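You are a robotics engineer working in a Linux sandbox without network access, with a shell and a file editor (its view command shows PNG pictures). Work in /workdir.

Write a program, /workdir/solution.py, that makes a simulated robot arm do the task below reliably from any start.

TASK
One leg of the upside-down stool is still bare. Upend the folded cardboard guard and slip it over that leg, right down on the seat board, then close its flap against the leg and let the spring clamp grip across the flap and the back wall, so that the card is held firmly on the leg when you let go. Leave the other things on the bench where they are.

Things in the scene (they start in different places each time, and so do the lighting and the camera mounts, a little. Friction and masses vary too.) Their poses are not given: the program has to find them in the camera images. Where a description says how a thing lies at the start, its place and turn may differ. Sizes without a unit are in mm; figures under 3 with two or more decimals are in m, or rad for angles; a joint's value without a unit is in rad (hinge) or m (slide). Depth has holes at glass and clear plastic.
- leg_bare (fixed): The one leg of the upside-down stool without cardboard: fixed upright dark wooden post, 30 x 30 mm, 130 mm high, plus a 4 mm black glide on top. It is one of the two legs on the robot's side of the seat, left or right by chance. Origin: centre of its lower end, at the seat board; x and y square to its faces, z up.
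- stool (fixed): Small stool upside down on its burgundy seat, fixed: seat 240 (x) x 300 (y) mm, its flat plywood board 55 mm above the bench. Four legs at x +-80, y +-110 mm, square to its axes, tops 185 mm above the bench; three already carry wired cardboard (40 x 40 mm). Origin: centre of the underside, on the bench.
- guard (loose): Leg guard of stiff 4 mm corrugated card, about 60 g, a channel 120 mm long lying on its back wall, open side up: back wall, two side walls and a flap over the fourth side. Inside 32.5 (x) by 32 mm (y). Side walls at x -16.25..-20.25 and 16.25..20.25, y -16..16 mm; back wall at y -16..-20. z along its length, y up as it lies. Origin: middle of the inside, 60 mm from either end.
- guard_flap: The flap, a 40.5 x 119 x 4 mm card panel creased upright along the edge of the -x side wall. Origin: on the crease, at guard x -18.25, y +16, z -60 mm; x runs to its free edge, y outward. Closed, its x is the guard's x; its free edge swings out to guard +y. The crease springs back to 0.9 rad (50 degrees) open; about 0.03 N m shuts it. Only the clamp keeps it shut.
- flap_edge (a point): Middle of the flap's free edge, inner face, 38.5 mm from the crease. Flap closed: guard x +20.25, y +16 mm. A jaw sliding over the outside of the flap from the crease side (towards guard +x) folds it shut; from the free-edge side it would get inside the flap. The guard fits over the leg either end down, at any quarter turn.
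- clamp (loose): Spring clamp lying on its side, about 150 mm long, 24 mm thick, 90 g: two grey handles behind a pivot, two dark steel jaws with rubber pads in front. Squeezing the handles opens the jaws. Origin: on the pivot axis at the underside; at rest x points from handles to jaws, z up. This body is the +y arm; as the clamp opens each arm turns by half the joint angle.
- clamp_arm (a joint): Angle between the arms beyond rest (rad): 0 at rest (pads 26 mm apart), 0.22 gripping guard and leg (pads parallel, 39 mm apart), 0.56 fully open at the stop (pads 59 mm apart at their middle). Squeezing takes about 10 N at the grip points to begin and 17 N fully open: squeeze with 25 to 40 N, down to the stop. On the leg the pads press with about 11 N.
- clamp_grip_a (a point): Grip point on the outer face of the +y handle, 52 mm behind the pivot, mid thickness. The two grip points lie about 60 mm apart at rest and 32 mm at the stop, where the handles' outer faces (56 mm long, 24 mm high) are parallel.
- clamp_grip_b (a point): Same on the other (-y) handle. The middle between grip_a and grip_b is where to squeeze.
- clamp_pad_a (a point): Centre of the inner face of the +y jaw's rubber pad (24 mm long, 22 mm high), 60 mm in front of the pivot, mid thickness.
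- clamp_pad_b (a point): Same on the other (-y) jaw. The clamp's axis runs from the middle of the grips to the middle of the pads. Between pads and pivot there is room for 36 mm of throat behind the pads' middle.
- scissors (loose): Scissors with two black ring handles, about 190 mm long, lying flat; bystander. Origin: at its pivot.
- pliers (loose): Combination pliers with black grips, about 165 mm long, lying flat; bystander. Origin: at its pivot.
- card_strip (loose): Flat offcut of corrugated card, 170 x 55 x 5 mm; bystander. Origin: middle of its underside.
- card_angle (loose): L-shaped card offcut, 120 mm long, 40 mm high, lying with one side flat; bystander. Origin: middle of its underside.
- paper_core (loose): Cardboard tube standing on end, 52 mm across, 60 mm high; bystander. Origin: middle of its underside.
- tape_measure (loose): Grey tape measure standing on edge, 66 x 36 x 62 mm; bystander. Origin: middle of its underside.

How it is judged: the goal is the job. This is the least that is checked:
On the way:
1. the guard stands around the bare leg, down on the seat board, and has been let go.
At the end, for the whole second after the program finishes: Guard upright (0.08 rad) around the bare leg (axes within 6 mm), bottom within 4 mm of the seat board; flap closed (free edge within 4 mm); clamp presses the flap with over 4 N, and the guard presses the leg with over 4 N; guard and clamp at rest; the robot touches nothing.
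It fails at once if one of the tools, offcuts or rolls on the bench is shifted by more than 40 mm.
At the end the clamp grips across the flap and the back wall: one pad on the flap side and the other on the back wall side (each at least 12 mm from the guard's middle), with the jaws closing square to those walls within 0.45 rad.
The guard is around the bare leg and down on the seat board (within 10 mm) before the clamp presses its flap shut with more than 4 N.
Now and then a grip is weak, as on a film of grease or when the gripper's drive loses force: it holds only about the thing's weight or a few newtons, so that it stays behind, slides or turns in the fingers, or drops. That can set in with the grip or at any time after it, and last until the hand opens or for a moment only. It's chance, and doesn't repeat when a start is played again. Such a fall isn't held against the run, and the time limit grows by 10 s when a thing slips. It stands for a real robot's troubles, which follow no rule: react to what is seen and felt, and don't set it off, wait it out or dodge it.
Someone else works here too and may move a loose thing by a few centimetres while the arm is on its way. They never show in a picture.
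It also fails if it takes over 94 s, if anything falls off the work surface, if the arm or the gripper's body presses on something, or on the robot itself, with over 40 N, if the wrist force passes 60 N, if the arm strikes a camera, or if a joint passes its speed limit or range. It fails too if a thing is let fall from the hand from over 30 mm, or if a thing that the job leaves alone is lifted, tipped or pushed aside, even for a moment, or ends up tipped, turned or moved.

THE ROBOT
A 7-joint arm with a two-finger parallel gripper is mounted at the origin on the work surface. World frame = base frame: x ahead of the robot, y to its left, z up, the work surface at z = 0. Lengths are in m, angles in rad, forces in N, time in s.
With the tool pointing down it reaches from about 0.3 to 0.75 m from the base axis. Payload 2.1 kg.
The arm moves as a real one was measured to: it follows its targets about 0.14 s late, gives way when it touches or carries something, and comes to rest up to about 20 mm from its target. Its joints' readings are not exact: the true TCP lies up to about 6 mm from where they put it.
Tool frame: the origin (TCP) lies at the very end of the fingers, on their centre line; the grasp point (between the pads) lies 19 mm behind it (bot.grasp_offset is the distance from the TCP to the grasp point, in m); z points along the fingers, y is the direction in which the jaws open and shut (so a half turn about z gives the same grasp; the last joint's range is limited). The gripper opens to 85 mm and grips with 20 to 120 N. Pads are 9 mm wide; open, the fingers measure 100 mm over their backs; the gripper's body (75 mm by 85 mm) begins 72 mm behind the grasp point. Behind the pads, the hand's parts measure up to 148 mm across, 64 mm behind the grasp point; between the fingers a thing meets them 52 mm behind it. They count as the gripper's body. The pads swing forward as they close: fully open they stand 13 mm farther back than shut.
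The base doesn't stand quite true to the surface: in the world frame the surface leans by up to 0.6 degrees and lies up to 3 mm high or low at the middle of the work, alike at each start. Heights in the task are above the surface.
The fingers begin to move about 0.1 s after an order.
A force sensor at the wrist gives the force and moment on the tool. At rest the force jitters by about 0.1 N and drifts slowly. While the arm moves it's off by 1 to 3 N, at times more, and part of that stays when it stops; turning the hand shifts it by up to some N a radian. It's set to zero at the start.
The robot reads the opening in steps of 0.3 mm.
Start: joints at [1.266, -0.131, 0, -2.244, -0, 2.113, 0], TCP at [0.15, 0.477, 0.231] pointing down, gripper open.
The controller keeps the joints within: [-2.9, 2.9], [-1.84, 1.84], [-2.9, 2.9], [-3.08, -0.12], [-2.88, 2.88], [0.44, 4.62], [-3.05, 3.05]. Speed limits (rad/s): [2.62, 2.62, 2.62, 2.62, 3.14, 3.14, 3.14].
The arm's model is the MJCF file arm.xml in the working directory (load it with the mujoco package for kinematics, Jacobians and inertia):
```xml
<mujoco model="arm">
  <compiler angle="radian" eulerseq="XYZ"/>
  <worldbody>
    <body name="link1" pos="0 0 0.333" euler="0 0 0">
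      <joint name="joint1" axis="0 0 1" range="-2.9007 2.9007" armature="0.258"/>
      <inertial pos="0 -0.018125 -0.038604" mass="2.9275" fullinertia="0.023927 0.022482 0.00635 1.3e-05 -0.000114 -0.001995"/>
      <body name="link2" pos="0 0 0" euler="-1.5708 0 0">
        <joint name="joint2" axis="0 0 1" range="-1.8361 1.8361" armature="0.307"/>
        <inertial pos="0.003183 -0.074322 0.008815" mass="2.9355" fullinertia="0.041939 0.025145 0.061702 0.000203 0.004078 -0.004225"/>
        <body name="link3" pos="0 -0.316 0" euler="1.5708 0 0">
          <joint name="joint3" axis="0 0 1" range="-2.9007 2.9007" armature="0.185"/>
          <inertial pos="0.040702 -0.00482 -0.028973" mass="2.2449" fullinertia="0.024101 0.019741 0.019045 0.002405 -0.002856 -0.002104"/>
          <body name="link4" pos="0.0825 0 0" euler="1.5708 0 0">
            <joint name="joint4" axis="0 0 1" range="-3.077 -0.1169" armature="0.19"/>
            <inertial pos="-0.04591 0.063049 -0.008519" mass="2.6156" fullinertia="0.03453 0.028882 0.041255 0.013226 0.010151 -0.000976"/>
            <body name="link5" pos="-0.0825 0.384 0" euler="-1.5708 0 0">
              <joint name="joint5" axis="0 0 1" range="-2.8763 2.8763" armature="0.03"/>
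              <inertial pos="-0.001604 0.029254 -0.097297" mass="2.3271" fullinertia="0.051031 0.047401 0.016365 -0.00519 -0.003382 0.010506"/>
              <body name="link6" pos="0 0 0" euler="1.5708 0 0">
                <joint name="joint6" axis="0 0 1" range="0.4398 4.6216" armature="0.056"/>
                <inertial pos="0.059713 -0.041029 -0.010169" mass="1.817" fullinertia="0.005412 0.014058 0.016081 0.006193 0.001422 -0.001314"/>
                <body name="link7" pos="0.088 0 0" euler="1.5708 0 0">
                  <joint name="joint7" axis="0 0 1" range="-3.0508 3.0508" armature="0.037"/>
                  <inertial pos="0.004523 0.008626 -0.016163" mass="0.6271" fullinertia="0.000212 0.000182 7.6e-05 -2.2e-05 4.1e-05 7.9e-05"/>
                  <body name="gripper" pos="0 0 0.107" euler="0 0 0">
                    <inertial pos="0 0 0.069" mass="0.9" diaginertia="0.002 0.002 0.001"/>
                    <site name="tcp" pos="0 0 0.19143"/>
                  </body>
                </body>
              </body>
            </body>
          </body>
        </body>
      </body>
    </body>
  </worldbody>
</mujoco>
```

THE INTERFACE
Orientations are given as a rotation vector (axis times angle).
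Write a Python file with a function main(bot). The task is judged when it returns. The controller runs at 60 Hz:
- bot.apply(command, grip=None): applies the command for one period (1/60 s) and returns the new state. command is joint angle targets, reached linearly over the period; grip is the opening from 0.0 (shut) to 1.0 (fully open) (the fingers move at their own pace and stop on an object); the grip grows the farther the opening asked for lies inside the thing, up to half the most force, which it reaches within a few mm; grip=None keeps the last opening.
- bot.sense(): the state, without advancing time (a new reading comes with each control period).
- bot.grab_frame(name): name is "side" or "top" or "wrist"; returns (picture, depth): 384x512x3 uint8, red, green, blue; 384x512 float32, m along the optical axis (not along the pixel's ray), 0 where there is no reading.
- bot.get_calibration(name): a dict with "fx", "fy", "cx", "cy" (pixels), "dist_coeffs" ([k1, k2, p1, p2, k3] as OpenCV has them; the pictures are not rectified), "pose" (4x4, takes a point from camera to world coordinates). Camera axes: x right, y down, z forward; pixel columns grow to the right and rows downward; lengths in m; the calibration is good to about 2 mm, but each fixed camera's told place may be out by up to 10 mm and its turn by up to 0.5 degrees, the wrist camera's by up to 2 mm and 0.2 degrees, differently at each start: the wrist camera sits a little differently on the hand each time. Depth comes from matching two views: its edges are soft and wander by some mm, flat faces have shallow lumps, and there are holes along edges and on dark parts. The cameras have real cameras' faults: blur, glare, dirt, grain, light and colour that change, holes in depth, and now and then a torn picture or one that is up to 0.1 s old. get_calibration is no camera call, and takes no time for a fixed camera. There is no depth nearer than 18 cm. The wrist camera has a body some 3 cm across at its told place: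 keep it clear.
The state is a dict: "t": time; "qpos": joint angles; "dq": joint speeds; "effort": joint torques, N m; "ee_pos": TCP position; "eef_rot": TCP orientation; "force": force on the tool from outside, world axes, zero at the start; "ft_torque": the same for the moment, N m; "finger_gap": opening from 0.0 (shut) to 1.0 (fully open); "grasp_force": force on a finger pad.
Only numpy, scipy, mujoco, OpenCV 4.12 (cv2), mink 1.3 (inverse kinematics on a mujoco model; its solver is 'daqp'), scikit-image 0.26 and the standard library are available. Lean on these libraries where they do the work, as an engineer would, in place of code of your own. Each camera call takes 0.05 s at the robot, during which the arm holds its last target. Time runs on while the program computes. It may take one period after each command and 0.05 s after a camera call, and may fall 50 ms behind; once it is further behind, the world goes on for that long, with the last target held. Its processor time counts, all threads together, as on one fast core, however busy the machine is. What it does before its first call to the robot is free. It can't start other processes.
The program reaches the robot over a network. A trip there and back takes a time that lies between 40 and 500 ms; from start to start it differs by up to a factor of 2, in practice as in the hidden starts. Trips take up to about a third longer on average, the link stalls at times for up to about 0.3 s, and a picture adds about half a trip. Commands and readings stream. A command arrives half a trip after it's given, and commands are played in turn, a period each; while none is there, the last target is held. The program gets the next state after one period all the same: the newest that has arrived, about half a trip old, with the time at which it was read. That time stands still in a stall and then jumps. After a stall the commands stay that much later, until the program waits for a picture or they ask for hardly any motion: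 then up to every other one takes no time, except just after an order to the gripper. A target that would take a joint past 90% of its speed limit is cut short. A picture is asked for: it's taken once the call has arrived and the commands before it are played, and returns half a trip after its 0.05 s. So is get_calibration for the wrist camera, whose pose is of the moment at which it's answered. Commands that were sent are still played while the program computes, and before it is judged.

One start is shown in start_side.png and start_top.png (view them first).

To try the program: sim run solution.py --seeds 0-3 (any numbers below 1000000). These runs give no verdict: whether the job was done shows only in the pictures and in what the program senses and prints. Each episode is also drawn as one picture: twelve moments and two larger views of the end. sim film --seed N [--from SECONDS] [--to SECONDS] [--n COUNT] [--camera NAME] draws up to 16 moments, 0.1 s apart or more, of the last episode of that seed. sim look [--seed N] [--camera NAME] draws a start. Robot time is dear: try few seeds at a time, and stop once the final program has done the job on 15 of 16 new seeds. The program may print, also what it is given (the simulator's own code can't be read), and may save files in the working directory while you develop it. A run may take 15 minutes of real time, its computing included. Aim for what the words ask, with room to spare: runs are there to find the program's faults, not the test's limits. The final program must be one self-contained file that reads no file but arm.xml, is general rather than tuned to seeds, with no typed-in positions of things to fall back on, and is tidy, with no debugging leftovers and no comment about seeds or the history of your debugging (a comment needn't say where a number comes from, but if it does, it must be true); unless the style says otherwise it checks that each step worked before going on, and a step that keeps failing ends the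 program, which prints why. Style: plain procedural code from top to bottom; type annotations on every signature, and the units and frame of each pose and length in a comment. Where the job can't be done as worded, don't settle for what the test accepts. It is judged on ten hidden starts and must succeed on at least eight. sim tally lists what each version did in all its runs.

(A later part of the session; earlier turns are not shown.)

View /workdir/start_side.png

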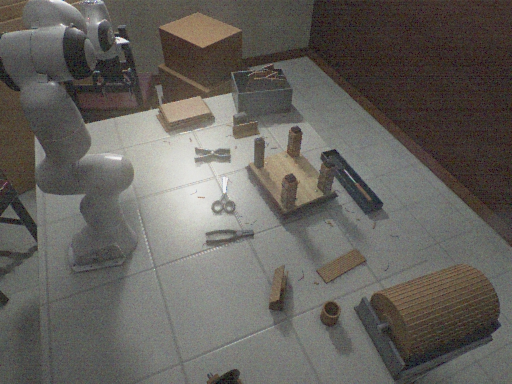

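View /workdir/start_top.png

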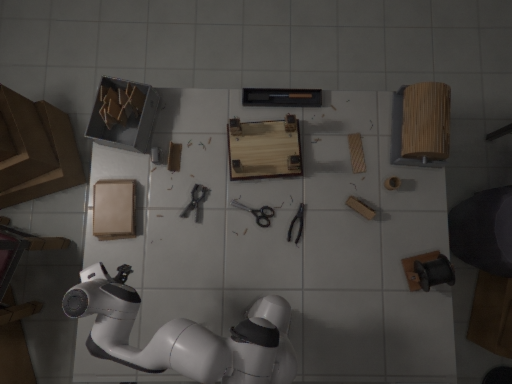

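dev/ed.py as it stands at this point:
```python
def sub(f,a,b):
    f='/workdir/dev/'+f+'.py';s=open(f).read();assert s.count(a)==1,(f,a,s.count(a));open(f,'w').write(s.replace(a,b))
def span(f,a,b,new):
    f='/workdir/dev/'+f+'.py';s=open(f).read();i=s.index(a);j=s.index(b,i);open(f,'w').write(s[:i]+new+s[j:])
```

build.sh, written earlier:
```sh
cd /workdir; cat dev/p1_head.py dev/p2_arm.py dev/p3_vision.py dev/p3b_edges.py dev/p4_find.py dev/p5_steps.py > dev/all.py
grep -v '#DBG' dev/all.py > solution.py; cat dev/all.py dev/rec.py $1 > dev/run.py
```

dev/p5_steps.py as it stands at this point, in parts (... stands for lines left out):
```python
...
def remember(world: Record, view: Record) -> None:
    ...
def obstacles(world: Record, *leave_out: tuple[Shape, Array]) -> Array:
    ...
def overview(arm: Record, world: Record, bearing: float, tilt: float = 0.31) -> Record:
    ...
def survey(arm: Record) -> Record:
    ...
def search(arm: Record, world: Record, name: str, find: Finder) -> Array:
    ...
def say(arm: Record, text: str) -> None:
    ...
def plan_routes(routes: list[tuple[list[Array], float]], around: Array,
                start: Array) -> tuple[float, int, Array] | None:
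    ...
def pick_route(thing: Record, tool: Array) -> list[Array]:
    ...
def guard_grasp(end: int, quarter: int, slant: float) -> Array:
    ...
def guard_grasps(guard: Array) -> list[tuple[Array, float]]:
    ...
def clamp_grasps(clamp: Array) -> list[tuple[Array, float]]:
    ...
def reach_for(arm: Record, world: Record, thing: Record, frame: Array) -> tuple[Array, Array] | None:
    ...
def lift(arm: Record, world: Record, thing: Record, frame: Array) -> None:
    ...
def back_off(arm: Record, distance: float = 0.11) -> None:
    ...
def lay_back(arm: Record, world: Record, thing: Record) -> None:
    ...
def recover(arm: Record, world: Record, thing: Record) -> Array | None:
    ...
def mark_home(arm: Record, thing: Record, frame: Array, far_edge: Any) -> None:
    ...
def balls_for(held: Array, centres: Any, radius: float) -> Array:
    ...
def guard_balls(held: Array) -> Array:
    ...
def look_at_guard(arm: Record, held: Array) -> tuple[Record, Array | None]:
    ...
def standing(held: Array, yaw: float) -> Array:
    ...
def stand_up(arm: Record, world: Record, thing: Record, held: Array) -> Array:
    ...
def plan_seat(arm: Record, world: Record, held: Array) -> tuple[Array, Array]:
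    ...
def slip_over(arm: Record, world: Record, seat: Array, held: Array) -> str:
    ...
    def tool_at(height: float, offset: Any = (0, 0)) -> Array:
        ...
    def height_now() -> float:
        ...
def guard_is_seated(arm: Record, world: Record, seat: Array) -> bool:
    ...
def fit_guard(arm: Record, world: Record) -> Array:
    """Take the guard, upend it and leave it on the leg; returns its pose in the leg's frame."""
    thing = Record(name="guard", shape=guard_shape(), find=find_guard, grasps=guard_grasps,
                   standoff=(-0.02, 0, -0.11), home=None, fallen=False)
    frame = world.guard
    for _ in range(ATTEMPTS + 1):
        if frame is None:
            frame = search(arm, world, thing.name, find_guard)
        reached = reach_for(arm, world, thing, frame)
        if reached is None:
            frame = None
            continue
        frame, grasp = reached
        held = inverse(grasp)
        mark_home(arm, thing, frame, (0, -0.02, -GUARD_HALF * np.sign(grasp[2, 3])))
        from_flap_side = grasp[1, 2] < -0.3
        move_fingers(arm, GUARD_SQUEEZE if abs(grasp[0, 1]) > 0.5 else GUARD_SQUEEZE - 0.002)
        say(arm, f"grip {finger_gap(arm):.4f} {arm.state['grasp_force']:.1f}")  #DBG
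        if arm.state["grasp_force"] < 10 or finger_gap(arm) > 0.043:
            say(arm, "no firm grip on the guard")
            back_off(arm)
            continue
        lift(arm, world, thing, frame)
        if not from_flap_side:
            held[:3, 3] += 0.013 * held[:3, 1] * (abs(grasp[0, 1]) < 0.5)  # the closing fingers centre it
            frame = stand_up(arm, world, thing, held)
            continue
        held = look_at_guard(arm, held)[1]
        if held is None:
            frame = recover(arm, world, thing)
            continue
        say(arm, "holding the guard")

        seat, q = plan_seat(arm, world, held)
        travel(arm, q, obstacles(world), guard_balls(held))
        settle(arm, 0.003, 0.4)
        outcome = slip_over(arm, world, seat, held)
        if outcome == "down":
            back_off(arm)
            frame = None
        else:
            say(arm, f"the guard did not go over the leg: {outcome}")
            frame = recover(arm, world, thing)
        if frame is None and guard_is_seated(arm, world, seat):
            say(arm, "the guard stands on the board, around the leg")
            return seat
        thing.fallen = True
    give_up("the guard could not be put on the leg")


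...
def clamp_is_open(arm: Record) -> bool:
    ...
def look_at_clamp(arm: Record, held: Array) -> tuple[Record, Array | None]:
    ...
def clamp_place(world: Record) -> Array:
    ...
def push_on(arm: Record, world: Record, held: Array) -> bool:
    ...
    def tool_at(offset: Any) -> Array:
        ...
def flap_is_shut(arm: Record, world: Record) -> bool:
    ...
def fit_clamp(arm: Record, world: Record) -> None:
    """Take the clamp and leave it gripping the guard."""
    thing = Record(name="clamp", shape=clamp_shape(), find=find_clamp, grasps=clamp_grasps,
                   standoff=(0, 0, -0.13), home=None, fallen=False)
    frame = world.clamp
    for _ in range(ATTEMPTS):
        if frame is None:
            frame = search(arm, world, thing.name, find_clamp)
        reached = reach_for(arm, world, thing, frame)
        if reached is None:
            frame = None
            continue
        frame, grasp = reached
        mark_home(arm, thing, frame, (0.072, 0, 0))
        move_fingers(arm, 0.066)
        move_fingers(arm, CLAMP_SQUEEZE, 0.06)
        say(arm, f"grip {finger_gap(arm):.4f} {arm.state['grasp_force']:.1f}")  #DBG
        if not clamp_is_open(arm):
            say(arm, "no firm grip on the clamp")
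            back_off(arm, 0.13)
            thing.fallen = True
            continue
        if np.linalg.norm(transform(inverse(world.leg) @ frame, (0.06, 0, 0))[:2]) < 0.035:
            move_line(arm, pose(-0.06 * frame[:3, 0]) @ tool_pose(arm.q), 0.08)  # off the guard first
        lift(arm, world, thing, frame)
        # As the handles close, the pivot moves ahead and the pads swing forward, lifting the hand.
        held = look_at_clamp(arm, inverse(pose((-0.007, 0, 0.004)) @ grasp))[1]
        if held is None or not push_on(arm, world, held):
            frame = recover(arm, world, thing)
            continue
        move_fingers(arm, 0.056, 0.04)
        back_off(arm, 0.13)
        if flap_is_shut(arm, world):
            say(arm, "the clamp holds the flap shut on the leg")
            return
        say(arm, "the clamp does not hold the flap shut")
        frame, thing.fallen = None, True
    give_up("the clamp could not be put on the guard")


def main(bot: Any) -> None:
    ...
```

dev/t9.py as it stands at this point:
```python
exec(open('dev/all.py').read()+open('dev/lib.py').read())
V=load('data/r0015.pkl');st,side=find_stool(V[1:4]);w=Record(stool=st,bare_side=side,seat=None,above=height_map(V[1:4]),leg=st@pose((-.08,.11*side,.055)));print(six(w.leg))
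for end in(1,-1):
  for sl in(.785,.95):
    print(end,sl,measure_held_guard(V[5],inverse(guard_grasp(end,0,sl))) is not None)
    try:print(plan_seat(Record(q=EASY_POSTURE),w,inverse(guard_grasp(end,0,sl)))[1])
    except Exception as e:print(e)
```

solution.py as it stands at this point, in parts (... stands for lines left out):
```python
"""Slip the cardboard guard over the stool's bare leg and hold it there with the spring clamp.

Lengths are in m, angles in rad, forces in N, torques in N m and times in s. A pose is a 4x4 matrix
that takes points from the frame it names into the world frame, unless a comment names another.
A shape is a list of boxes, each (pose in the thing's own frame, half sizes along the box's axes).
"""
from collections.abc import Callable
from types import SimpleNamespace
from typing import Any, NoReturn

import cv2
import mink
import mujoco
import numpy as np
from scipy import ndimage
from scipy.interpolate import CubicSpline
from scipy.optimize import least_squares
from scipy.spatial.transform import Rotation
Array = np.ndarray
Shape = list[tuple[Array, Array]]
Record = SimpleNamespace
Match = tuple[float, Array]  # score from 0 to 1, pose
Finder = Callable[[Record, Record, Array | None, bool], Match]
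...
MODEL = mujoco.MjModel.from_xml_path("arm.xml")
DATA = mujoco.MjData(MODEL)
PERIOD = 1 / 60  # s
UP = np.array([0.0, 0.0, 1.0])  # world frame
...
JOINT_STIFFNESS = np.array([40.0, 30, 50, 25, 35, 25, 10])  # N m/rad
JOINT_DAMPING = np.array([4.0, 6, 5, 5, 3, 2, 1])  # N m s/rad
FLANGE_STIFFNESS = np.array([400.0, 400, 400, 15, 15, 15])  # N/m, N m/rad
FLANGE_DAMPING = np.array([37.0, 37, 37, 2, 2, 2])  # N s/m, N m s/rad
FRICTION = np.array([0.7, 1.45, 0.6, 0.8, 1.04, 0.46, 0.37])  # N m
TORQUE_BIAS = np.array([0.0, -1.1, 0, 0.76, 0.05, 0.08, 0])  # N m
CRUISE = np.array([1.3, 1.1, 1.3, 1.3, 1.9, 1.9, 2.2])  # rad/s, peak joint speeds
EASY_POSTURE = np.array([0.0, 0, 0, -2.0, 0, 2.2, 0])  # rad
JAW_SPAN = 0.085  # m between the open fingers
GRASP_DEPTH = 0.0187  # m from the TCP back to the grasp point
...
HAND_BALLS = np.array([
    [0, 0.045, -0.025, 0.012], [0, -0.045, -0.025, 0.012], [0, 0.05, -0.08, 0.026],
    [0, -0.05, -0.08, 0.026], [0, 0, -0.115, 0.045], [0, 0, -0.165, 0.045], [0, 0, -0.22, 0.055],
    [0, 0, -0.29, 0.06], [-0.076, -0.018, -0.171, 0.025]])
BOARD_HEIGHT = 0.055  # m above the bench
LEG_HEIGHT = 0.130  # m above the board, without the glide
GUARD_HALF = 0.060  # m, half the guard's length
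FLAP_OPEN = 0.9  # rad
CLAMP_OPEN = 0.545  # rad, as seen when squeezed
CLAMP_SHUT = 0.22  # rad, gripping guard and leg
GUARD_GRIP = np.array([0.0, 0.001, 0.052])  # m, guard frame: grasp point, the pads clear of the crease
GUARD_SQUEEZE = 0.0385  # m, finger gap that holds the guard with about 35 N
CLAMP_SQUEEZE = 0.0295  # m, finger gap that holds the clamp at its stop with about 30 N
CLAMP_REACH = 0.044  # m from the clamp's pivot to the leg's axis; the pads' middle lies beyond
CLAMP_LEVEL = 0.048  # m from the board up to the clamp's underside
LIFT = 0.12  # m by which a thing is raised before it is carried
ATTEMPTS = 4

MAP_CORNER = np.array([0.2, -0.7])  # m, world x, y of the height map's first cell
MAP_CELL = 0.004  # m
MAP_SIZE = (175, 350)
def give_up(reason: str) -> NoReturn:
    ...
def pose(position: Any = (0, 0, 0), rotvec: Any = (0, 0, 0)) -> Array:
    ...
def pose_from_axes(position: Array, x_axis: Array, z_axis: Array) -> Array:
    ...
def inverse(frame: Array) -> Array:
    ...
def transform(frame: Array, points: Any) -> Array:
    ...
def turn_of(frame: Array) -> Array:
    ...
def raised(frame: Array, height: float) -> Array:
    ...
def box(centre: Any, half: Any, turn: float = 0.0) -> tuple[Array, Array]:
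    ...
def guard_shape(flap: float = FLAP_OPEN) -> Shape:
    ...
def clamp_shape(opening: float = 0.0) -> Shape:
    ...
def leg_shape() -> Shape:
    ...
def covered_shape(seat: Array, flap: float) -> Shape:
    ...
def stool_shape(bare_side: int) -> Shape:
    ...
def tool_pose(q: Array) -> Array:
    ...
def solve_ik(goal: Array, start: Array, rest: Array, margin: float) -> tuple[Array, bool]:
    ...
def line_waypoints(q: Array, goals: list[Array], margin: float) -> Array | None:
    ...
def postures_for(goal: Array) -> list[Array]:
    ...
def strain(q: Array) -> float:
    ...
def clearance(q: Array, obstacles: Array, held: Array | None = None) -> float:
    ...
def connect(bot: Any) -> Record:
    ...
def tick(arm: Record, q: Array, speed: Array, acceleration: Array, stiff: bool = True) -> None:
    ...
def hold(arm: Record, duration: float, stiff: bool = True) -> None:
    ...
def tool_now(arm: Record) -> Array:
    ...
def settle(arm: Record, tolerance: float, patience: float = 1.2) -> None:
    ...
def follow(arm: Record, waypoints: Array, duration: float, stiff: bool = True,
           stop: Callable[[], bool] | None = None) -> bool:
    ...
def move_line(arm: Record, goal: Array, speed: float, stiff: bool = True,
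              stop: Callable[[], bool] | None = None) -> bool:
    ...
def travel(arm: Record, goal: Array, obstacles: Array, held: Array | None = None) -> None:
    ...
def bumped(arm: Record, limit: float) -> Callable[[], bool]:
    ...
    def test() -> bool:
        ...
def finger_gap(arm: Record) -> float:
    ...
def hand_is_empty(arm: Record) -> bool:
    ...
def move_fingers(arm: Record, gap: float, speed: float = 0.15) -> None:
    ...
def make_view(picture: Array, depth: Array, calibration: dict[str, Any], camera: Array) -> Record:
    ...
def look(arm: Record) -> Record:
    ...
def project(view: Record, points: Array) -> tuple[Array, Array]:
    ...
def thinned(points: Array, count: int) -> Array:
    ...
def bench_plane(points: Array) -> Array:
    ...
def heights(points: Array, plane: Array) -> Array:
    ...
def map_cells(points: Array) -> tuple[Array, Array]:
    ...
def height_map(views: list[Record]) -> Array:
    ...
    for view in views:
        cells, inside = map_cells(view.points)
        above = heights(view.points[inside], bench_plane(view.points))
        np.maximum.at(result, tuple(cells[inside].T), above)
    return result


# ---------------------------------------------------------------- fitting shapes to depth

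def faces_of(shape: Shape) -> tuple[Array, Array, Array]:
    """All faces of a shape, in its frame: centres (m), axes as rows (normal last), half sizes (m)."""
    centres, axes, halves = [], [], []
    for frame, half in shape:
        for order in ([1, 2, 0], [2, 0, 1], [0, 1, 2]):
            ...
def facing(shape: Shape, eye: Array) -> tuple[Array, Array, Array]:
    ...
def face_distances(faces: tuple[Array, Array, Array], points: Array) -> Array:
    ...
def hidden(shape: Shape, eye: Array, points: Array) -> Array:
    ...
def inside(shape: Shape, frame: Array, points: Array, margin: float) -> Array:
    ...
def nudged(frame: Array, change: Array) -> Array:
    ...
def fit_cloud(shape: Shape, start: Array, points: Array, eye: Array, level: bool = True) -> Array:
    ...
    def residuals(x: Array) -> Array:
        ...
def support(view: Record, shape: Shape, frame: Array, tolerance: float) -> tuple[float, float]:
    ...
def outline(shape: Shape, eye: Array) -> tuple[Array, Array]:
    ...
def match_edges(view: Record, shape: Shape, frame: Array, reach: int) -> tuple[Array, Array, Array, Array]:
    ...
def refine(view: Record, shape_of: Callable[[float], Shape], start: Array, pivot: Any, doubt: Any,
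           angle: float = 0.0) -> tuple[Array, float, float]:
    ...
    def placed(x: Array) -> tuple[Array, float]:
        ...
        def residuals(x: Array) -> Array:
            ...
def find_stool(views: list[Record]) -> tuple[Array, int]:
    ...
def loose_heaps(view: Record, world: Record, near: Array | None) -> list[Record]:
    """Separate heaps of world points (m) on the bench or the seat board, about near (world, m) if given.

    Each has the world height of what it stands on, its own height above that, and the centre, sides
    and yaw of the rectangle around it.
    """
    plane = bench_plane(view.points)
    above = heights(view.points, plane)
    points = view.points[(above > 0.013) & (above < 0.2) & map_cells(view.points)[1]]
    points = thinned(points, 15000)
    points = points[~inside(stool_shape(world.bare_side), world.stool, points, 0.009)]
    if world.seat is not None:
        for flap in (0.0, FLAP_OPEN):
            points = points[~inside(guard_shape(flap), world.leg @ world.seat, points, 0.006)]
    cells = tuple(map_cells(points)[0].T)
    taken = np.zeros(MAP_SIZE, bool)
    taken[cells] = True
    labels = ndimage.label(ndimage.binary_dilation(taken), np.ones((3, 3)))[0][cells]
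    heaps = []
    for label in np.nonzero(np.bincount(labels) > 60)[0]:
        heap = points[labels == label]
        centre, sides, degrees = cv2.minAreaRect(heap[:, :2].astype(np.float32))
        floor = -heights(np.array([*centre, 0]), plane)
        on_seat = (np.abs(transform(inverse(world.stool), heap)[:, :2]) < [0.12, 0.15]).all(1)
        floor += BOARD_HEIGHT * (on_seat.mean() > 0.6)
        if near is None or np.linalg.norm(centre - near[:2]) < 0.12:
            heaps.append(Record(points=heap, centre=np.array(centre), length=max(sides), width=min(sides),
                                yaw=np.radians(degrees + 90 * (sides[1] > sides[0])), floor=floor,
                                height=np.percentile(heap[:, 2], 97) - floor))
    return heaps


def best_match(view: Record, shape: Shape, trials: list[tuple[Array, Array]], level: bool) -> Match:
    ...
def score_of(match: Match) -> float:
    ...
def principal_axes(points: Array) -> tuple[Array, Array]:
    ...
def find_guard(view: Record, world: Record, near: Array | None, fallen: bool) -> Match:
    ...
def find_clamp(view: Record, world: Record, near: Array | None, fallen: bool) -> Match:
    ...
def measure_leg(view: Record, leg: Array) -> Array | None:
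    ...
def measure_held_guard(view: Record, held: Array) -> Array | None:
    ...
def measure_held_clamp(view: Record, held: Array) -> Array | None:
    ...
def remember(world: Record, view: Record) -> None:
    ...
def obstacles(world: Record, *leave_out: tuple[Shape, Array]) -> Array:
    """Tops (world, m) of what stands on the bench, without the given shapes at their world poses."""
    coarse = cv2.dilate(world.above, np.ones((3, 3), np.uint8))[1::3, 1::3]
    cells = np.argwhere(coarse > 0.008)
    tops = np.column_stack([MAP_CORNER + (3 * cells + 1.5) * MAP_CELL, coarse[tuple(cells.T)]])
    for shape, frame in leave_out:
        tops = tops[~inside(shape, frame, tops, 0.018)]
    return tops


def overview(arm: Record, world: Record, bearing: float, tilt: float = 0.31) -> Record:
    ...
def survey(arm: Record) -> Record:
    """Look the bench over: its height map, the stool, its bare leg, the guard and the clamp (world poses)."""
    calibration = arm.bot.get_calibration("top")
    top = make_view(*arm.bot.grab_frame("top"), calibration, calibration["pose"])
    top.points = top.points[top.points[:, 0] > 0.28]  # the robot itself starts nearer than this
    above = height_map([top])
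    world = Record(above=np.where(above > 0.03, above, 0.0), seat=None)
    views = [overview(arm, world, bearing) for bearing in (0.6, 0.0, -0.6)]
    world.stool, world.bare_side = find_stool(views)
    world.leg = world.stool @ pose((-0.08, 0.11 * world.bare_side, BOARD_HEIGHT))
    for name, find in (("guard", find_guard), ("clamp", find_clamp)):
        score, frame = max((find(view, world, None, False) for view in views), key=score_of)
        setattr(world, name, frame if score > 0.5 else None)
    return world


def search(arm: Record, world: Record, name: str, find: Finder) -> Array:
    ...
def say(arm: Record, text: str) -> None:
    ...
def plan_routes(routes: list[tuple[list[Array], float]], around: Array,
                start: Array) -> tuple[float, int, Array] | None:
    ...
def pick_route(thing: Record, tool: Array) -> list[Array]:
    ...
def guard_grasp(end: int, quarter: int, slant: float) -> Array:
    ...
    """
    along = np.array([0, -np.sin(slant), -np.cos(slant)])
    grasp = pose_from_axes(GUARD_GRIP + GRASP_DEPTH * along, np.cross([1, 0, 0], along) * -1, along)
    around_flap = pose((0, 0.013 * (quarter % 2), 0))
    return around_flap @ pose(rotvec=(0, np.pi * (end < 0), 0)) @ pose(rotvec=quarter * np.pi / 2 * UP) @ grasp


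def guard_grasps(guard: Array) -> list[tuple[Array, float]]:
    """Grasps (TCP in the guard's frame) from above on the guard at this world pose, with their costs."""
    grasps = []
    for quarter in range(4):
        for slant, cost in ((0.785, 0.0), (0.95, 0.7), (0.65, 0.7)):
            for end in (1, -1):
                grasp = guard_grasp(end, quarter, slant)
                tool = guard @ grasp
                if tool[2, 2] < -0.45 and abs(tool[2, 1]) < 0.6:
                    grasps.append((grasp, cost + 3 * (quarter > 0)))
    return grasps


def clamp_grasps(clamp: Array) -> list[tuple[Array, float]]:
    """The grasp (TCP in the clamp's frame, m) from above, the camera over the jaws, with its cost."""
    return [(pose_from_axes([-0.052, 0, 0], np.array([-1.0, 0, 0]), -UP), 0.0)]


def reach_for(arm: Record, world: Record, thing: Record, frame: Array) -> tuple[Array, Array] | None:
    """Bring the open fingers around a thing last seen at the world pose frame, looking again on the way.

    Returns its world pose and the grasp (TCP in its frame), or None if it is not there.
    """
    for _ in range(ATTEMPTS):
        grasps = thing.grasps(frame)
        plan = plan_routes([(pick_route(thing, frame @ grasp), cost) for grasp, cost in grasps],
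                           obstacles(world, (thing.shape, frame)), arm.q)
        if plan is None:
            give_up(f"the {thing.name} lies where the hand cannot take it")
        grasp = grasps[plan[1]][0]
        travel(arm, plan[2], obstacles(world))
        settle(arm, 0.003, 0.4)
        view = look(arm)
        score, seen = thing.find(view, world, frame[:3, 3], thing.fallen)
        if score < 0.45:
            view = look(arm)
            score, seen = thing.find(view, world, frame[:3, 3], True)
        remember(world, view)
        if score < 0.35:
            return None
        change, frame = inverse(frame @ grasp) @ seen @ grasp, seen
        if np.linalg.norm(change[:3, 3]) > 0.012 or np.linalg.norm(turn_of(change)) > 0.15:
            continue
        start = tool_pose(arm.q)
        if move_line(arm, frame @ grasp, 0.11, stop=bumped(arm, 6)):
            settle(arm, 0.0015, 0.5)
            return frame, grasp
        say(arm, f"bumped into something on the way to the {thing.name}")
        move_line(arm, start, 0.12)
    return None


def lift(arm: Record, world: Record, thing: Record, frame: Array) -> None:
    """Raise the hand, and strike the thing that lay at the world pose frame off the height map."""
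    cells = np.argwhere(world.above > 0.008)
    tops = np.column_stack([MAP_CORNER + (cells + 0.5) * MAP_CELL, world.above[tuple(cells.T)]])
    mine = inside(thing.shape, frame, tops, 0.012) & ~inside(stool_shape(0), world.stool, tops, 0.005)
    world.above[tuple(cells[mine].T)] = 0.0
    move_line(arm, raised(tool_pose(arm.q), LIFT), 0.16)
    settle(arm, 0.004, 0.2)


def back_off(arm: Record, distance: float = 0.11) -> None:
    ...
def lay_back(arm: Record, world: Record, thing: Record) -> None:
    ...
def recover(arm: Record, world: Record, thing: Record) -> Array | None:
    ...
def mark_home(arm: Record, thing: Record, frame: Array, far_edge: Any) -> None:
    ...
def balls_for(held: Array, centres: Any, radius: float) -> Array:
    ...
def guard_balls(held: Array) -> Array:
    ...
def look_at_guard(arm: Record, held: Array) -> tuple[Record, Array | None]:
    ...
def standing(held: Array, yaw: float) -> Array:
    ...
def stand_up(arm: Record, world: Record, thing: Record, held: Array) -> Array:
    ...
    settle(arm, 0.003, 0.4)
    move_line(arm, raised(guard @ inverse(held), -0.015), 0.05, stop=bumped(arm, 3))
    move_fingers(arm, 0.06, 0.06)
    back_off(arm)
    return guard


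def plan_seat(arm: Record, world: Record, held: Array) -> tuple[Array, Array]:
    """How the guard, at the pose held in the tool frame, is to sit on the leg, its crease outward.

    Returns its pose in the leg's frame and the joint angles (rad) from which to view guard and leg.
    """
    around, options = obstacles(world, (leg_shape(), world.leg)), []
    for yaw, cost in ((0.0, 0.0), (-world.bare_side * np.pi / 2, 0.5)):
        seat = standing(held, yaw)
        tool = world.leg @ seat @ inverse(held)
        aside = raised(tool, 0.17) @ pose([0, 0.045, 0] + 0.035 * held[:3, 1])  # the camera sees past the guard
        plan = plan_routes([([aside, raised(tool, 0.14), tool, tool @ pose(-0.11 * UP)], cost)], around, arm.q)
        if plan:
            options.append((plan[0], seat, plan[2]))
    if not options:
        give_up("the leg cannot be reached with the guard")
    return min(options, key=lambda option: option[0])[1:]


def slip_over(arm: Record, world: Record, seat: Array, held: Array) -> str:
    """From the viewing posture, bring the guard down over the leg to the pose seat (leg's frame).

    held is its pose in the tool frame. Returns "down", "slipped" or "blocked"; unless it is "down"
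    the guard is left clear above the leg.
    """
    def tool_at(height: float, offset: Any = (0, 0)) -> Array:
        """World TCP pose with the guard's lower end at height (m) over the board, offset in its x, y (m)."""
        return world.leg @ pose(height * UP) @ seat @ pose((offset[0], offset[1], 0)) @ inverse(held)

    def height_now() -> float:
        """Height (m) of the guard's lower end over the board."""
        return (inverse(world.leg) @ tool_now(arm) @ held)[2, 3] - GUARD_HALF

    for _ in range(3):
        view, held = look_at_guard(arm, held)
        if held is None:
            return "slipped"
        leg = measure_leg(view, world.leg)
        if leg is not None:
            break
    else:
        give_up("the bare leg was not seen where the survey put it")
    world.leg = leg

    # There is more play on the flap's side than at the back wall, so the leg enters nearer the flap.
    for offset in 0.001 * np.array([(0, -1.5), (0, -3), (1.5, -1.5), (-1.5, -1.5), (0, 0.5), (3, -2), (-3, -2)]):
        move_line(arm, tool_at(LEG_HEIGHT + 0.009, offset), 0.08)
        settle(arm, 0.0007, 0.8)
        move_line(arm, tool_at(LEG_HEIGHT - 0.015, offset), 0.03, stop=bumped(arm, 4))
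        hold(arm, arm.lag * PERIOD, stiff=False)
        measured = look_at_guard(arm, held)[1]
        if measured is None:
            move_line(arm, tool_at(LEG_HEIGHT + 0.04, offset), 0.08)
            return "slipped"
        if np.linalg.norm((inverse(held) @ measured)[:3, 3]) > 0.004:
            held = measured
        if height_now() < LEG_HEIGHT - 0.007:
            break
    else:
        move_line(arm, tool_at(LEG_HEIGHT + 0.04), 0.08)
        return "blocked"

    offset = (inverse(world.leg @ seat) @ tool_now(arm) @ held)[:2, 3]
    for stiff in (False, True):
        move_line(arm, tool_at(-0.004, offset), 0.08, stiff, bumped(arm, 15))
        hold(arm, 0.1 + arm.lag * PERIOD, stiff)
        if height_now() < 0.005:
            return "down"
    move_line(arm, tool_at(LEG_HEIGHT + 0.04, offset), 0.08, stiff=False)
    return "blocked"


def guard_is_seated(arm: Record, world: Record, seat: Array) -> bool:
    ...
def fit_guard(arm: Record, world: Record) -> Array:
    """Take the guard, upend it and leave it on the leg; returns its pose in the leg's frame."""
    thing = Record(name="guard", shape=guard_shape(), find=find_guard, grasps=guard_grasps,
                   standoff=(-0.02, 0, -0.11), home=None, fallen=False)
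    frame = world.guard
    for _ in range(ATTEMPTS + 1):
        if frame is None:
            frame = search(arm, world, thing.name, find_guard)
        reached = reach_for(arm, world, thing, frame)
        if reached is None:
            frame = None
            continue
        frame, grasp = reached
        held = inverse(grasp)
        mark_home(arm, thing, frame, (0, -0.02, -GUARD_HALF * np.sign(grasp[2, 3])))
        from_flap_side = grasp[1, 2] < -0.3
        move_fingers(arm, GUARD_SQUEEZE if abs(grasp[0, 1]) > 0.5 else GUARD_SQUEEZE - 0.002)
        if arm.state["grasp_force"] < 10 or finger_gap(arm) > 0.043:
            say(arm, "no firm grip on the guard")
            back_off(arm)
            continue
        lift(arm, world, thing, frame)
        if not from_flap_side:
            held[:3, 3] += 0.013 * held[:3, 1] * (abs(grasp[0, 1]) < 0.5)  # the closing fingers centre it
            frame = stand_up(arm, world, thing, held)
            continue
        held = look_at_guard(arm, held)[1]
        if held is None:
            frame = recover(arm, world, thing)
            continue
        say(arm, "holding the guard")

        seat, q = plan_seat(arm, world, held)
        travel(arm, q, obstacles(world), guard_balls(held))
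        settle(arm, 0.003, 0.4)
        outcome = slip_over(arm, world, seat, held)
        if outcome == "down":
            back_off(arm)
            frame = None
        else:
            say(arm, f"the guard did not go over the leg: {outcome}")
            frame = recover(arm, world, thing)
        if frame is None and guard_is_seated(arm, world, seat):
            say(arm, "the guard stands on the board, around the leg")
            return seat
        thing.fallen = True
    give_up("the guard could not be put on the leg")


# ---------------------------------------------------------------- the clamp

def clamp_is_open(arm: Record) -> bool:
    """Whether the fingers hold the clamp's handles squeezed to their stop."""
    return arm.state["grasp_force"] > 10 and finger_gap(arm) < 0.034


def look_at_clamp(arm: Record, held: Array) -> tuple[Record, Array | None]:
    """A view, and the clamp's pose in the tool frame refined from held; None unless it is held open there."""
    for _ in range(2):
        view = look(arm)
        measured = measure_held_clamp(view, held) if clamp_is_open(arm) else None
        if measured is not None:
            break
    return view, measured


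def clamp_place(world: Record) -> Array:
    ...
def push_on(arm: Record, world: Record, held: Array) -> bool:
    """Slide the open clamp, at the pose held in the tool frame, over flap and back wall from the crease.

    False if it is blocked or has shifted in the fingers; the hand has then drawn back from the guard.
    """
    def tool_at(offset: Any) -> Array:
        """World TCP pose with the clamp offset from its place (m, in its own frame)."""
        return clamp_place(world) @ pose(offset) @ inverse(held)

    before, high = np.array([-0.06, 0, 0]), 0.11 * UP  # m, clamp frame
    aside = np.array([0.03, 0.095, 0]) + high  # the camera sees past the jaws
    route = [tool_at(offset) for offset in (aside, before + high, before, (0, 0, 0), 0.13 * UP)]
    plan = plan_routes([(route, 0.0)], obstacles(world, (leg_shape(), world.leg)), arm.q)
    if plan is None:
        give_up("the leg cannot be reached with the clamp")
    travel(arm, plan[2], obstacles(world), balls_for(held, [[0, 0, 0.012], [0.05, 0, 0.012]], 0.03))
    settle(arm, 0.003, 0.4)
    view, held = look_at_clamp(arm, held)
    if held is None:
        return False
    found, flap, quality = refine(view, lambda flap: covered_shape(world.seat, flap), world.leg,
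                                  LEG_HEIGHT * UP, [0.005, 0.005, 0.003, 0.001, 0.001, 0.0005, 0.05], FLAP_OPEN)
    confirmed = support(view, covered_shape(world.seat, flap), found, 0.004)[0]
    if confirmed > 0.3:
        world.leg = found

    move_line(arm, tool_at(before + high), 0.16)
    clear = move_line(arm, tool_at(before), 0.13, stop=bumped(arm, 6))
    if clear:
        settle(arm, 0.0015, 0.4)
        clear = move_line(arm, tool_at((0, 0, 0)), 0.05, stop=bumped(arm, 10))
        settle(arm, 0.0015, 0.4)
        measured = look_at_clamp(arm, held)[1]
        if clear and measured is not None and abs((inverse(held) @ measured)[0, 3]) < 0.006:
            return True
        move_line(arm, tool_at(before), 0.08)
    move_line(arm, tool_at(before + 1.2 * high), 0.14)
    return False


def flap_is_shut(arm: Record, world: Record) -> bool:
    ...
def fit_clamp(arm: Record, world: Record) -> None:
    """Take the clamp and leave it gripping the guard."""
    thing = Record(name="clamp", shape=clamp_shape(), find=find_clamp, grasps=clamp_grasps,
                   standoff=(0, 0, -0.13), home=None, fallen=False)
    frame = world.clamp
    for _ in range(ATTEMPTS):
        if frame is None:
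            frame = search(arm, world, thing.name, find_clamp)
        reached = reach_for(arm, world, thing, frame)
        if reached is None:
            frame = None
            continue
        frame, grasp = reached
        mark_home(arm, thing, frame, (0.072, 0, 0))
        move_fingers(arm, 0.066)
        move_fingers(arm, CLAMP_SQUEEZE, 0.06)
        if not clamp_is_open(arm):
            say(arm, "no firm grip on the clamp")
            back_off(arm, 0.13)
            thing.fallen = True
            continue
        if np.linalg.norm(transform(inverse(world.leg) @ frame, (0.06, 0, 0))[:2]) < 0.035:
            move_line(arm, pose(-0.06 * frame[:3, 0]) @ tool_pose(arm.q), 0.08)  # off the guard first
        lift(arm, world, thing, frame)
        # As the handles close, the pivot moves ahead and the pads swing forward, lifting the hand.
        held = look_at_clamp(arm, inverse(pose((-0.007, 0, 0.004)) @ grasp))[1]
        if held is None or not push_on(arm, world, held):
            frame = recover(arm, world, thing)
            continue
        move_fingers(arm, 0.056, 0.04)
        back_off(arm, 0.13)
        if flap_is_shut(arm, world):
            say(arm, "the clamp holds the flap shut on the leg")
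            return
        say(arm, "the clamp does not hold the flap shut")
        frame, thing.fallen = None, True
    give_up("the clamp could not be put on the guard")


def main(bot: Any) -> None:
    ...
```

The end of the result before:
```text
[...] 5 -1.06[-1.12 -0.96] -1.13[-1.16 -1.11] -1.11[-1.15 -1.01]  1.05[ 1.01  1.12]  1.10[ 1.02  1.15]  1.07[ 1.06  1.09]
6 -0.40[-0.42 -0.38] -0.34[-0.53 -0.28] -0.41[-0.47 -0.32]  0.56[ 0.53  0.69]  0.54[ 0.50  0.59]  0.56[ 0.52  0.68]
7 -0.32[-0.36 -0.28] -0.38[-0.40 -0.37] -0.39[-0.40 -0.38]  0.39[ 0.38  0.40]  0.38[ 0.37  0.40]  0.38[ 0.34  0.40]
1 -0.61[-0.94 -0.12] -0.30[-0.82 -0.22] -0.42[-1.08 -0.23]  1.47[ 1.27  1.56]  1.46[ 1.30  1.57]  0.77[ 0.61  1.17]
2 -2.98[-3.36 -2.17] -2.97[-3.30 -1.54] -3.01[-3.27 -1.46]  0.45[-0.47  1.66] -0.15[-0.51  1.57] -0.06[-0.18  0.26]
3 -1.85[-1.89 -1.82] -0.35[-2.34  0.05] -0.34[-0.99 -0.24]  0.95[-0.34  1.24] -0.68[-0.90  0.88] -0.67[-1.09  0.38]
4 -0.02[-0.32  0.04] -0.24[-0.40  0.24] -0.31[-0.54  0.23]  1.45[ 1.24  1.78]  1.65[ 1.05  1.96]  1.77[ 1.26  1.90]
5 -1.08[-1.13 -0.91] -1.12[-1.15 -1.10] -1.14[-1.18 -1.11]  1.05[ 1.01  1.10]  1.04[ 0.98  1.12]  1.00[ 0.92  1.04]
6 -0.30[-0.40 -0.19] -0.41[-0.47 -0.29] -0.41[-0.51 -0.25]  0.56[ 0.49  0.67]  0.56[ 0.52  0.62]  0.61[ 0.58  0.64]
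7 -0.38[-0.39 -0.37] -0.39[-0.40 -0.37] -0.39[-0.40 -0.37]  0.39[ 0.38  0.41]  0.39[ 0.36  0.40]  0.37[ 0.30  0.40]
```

```bash
cd /workdir/dev; python - <<'E'
from ed import *
span('p5_steps','def guard_grasps','def clamp_grasps','''def guard_grasps(world: Record, guard: Array) -> list[tuple[Array, float]]:
    """Grasps (TCP in the guard's frame) from above on the guard at this world pose, with their costs.

    The costs include that of putting the guard on the leg afterwards; the cheapest come first.
    """
    grasps = []
    for quarter, (slant, cost), end in product(range(4), SLANTS.items(), (1, -1)):
        grasp = guard_grasp(end, quarter, slant)
        tool = guard @ grasp
        if tool[2, 2] < -0.45 and abs(tool[2, 1]) < 0.6:
            if (end, slant) not in world.seat_costs:
                plan = plan_seat(world, inverse(guard_grasp(end, 0, slant)), EASY_POSTURE)
                world.seat_costs[end, slant] = plan[0] if plan else np.inf
            grasps.append((grasp, cost + world.seat_costs[end, slant] + 4 * (quarter > 0)))
    return sorted((grasp for grasp in grasps if np.isfinite(grasp[1])), key=lambda grasp: grasp[1])


''')
sub('p1_head','from types import','from itertools import product\nfrom types import')
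sub('p1_head','GUARD_SQUEEZE =','SLANTS = {0.785: 0.0, 0.65: 0.5, 0.95: 0.7}  # rad between the tool and the guard\'s length: cost\nGUARD_SQUEEZE =')
sub('p5_steps','def clamp_grasps(clamp: Array)','def clamp_grasps(world: Record, clamp: Array)')
sub('p5_steps','thing.grasps(frame)','thing.grasps(world, frame)')
sub('p5_steps','seat=None)','seat=None, seat_costs={})')
span('p5_steps','def plan_seat','def slip_over','''def plan_seat(world: Record, held: Array, start: Array) -> tuple[float, Array, Array] | None:
    """Choose how the guard, at the pose held in the tool frame, is to sit on the leg.

    The clamp needs room on the crease's side: best towards the robot, else outward, else inward.
    Returns the cost from the joint angles start (rad), the guard's pose in the leg's frame, and the
    joint angles from which to view guard and leg.
    """
    outward = -world.bare_side * np.pi / 2
    seats, routes = [], []
    for yaw, cost in ((0.0, 0.0), (outward, 0.5), (-outward, 2.0)):
        seats.append(standing(held, yaw))
        tool = world.leg @ seats[-1] @ inverse(held)
        aside = raised(tool, 0.17) @ pose([0, 0.045, 0] + 0.03 * held[:3, 1])  # the camera sees past the guard
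        routes.append(([aside, raised(tool, 0.16), tool, tool @ pose(-0.11 * UP)], cost))
    plan = plan_routes(routes, obstacles(world, (leg_shape(), world.leg)), start)
    return plan and (plan[0], seats[plan[1]], plan[2])


''')
sub('p5_steps','''        seat, q = plan_seat(arm, world, held)
''','''        plan = plan_seat(world, held, arm.q)
        if plan is None:
            say(arm, "the leg is out of reach with this grip")
            frame = recover(arm, world, thing)
            continue
        _, seat, q = plan
''')
span('p5_steps','    # There is more play','        hold(arm, arm.lag * PERIOD, stiff=False)','''    # There is more play on the flap's side than at the back wall, so the leg enters nearer the flap.
    # A long run-in lets the joints get over their friction; how far the arm still strays is taken
    # off the next try.
    stray = np.zeros(2)
    for step in 0.0015 * np.array([(0, -1), (0, -1), (0, -2), (1, -1), (-1, -1), (0, 0), (2, -1), (-2, -1)]):
        offset = step - stray
        move_line(arm, tool_at(LEG_HEIGHT + 0.032, offset), 0.09)
        settle(arm, 0.002, 0.2)
        move_line(arm, tool_at(LEG_HEIGHT - 0.015, offset), 0.03, stop=bumped(arm, 4))
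''')
sub('p5_steps','''        if height_now() < LEG_HEIGHT - 0.007:
            break
''','''        if height_now() < LEG_HEIGHT - 0.007:
            break
        stray = offset_now() - offset
''')
sub('p5_steps','''    offset = (inverse(world.leg @ seat) @ tool_now(arm) @ held)[:2, 3]
''','''    offset = offset_now()
''')
sub('p5_steps','''    for _ in range(3):
        view, held = look_at_guard''','''    def offset_now() -> Array:
        """Offset (m) of the guard's lower end from the leg's axis, along the guard's x and y."""
        return transform(inverse(world.leg @ seat) @ tool_now(arm) @ held, -GUARD_HALF * seat[2, :3])[:2]

    for _ in range(3):
        view, held = look_at_guard''')
sub('p5_steps','np.array([-0.06, 0, 0]), 0.11 * UP','np.array([-0.048, 0, 0]), 0.11 * UP')
sub('p4_find','''    points = points[~inside(stool_shape(world.bare_side), world.stool, points, 0.009)]
''','''    stool = raised(world.stool, -heights(world.stool[:3, 3], plane))
    points = points[~inside(stool_shape(world.bare_side), stool, points, 0.009)]
''')
span('p5_steps','        move_fingers(arm, 0.066)','        say(arm, f"grip','''        move_fingers(arm, 0.066)
        if jaws_lack_room(world, frame):
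            move_fingers(arm, 0.05, 0.06)
            move_line(arm, raised(tool_pose(arm.q), 0.025), 0.06)
        move_fingers(arm, CLAMP_SQUEEZE, 0.06)
''')
sub('p5_steps','def look_at_clamp','''def jaws_lack_room(world: Record, clamp: Array) -> bool:
    """Whether the jaws of the clamp at this world pose would push something aside as they open."""
    others = map_tops(world.above, 0.0035)
    others = others[~inside(clamp_shape(), clamp, others, 0.008)]
    others[:, 2] = clamp[2, 3] + 0.012
    print('   jaws', inside(clamp_shape(CLAMP_OPEN), clamp @ pose((0.007, 0, 0)), others, 0.004).sum())  #DBG
    return inside(clamp_shape(CLAMP_OPEN), clamp @ pose((0.007, 0, 0)), others, 0.004).sum() > 3


def look_at_clamp''')
sub('p3_vision','# ---------------------------------------------------------------- fitting shapes to depth','''def map_tops(above: Array, lowest: float) -> Array:
    """World x, y and height (m) of the cells of a height map that are higher than lowest (m)."""
    cells = np.argwhere(above > lowest)
    return np.column_stack([MAP_CORNER + (cells + 0.5) * MAP_CELL, above[tuple(cells.T)]])


# ---------------------------------------------------------------- fitting shapes to depth''')
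span('p5_steps','    cells = np.argwhere(world.above > 0.008)','    move_line(arm, raised(tool_pose(arm.q), LIFT)','''    tops = map_tops(world.above, 0.002)
    mine = inside(thing.shape, frame, tops, 0.015) & ~inside(stool_shape(0), world.stool, tops, 0.005)
    world.above[tuple(map_cells(tops[mine])[0].T)] = 0.0
''')
span('p5_steps','    coarse = cv2.dilate','    for shape, frame in leave_out','''    coarse = np.zeros(MAP_SIZE)
    coarse[1::3, 1::3] = cv2.dilate(world.above, np.ones((3, 3), np.uint8))[1::3, 1::3]
    tops = map_tops(coarse, 0.008)
''')
E
cd ..; sh dev/build.sh; cat > dev/t13.py <<'E'
exec(open('solution.py').read()+open('dev/lib.py').read())
rng=np.random.default_rng(0);g=np.mgrid[:175,:350].reshape(2,-1).T;P=np.c_[MAP_CORNER+(g+.5)*MAP_CELL,np.zeros(len(g))];t=time.time()
held=inverse(pose((-0.007, 0, 0.004)) @clamp_grasps(0,0)[0][0])
for i in range(24):
    st=pose((rng.uniform(.6,.72),rng.uniform(-.08,.08),0),rng.uniform(-.35,.35)*UP);side=rng.choice([1,-1]);A=np.zeros(len(g))
    for h in(.05,.18):P[:,2]=h;A[inside(stool_shape(side),st,P,.003)]=h+.007
    w=Record(leg=st@pose((-.08,.11*side,.055)),bare_side=side,above=A.reshape(MAP_SIZE));o=[]
    for e in(1,-1):
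        for sl in SLANTS:
            p=plan_seat(w,inverse(guard_grasp(e,0,sl)),EASY_POSTURE)
            if p:
                w.seat=p[1];ta=lambda o:clamp_place(w)@pose(o)@inverse(held);b,h=np.array([-.048,0,0]),.11*UP
                c=plan_routes([([ta(x) for x in(np.array([.03,.095,0])+h,b+h,b,(0,0,0),.13*UP)],0.)],obstacles(w,(leg_shape(),w.leg)),EASY_POSTURE)
            o.append('%4.1f/%4d/%s'%(p[0],np.degrees(np.arctan2(p[1][1,0],p[1][0,0])),'ok' if c else 'NO') if p else '     --     ')
    print(six(w.leg)[[0,1,5]].round(),side,*o)
print((time.time()-t)/24)
E
export OMP_NUM_THREADS=1 OPENBLAS_NUM_THREADS=1; python dev/t13.py
```

```text
[ 635.   93. -321.] 1  2.6/  90/ok  0.8/   0/ok  2.8/  90/ok  0.5/   0/ok  0.4/   0/ok  1.3/ -90/ok
[610. 170.  75.] 1  0.6/   0/ok  0.5/   0/ok  0.7/   0/ok  0.5/   0/ok  0.4/   0/ok  1.4/   0/ok
[578.  88. 305.] 1  0.4/   0/ok  0.4/   0/ok  0.5/   0/ok  0.6/   0/ok  0.5/   0/ok  1.7/   0/ok
[ 489.  -21. -326.] -1  0.5/   0/ok  0.4/   0/ok  1.7/   0/ok  0.5/   0/ok  0.4/   0/ok  0.5/   0/ok
[582.  34. 254.] 1  0.4/   0/ok  0.4/   0/ok  0.5/   0/ok  0.6/   0/ok  0.5/   0/ok  1.6/   0/ok
[ 525.  -90. -330.] -1  0.5/   0/ok  0.4/   0/ok  1.7/   0/ok  0.4/   0/ok  0.4/   0/ok  0.5/   0/ok
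[524. 128. 103.] 1  0.5/   0/ok  0.4/   0/ok  0.5/   0/ok  0.4/   0/ok  0.4/   0/ok  1.5/   0/ok
[607. -51. 337.] -1  0.5/   0/ok  0.4/   0/ok  1.3/  90/ok  2.7/ -90/ok  0.7/   0/ok  2.8/ -90/ok
[617. -95. 132.] -1  0.4/   0/ok  0.4/   0/ok  1.4/  90/ok  0.7/   0/ok  0.7/   0/ok  2.9/ -90/ok
[534. 144.  18.] 1  0.5/   0/ok  0.5/   0/ok  0.6/   0/ok  0.4/   0/ok  0.4/   0/ok  1.4/   0/ok
[531.  82. 273.] 1  0.4/   0/ok  0.4/   0/ok  0.5/   0/ok  0.5/   0/ok  0.5/   0/ok  1.5/   0/ok
[ 550.  -88. -125.] -1  0.5/   0/ok  0.4/   0/ok  1.4/   0/ok  0.5/   0/ok  0.4/   0/ok  0.5/   0/ok
[600.  90. -76.] 1  0.6/   0/ok  0.5/   0/ok  0.6/   0/ok  0.4/   0/ok  0.4/   0/ok  1.6/   0/ok
[ 519.  -63. -291.] -1  0.5/   0/ok  0.4/   0/ok  1.6/   0/ok  0.4/   0/ok  0.4/   0/ok  0.5/   0/ok
[ 601.  -48. -182.] -1  0.5/   0/ok  0.5/   0/ok  1.5/   0/ok  0.5/   0/ok  0.4/   0/ok  0.5/   0/ok
[ 503. -114. -245.] -1  0.5/   0/ok  0.4/   0/ok  1.6/   0/ok  0.5/   0/ok  0.4/   0/ok  0.5/   0/ok
[ 555.  -46. -189.] -1  0.5/   0/ok  0.4/   0/ok  1.5/   0/ok  0.5/   0/ok  0.4/   0/ok  0.5/   0/ok
[ 603.   80. -286.] 1  0.7/   0/ok  0.6/   0/ok  2.8/  90/ok  0.5/   0/ok  0.4/   0/ok  1.3/ -90/ok
[ 603. -151.  120.] -1  0.5/   0/ok  0.4/   0/ok  1.3/  90/ok  2.7/ -90/ok  0.8/   0/ok  2.8/ -90/ok
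[ 666.  106. -276.] 1  2.6/  90/ok  2.5/  90/ok  2.8/  90/ok  0.5/   0/ok  0.4/   0/ok  1.3/ -90/NO
[600. 182. -42.] 1  0.7/   0/ok  0.6/   0/ok  2.8/  90/ok  0.4/   0/ok  0.4/   0/ok  1.3/   0/ok
[ 590. -128.   84.] -1  0.5/   0/ok  0.4/   0/ok  1.4/  90/ok  0.7/   0/ok  0.6/   0/ok  0.7/   0/ok
[636. -36. -28.] -1  0.5/   0/ok  0.4/   0/ok  1.6/  90/ok  0.6/   0/ok  0.5/   0/ok  0.6/   0/ok
[ 603. -119.  200.] -1  0.5/   0/ok  0.4/   0/ok  1.3/  90/ok  2.7/ -90/ok  0.7/   0/ok  2.8/ -90/ok
1.7367601593335469
```

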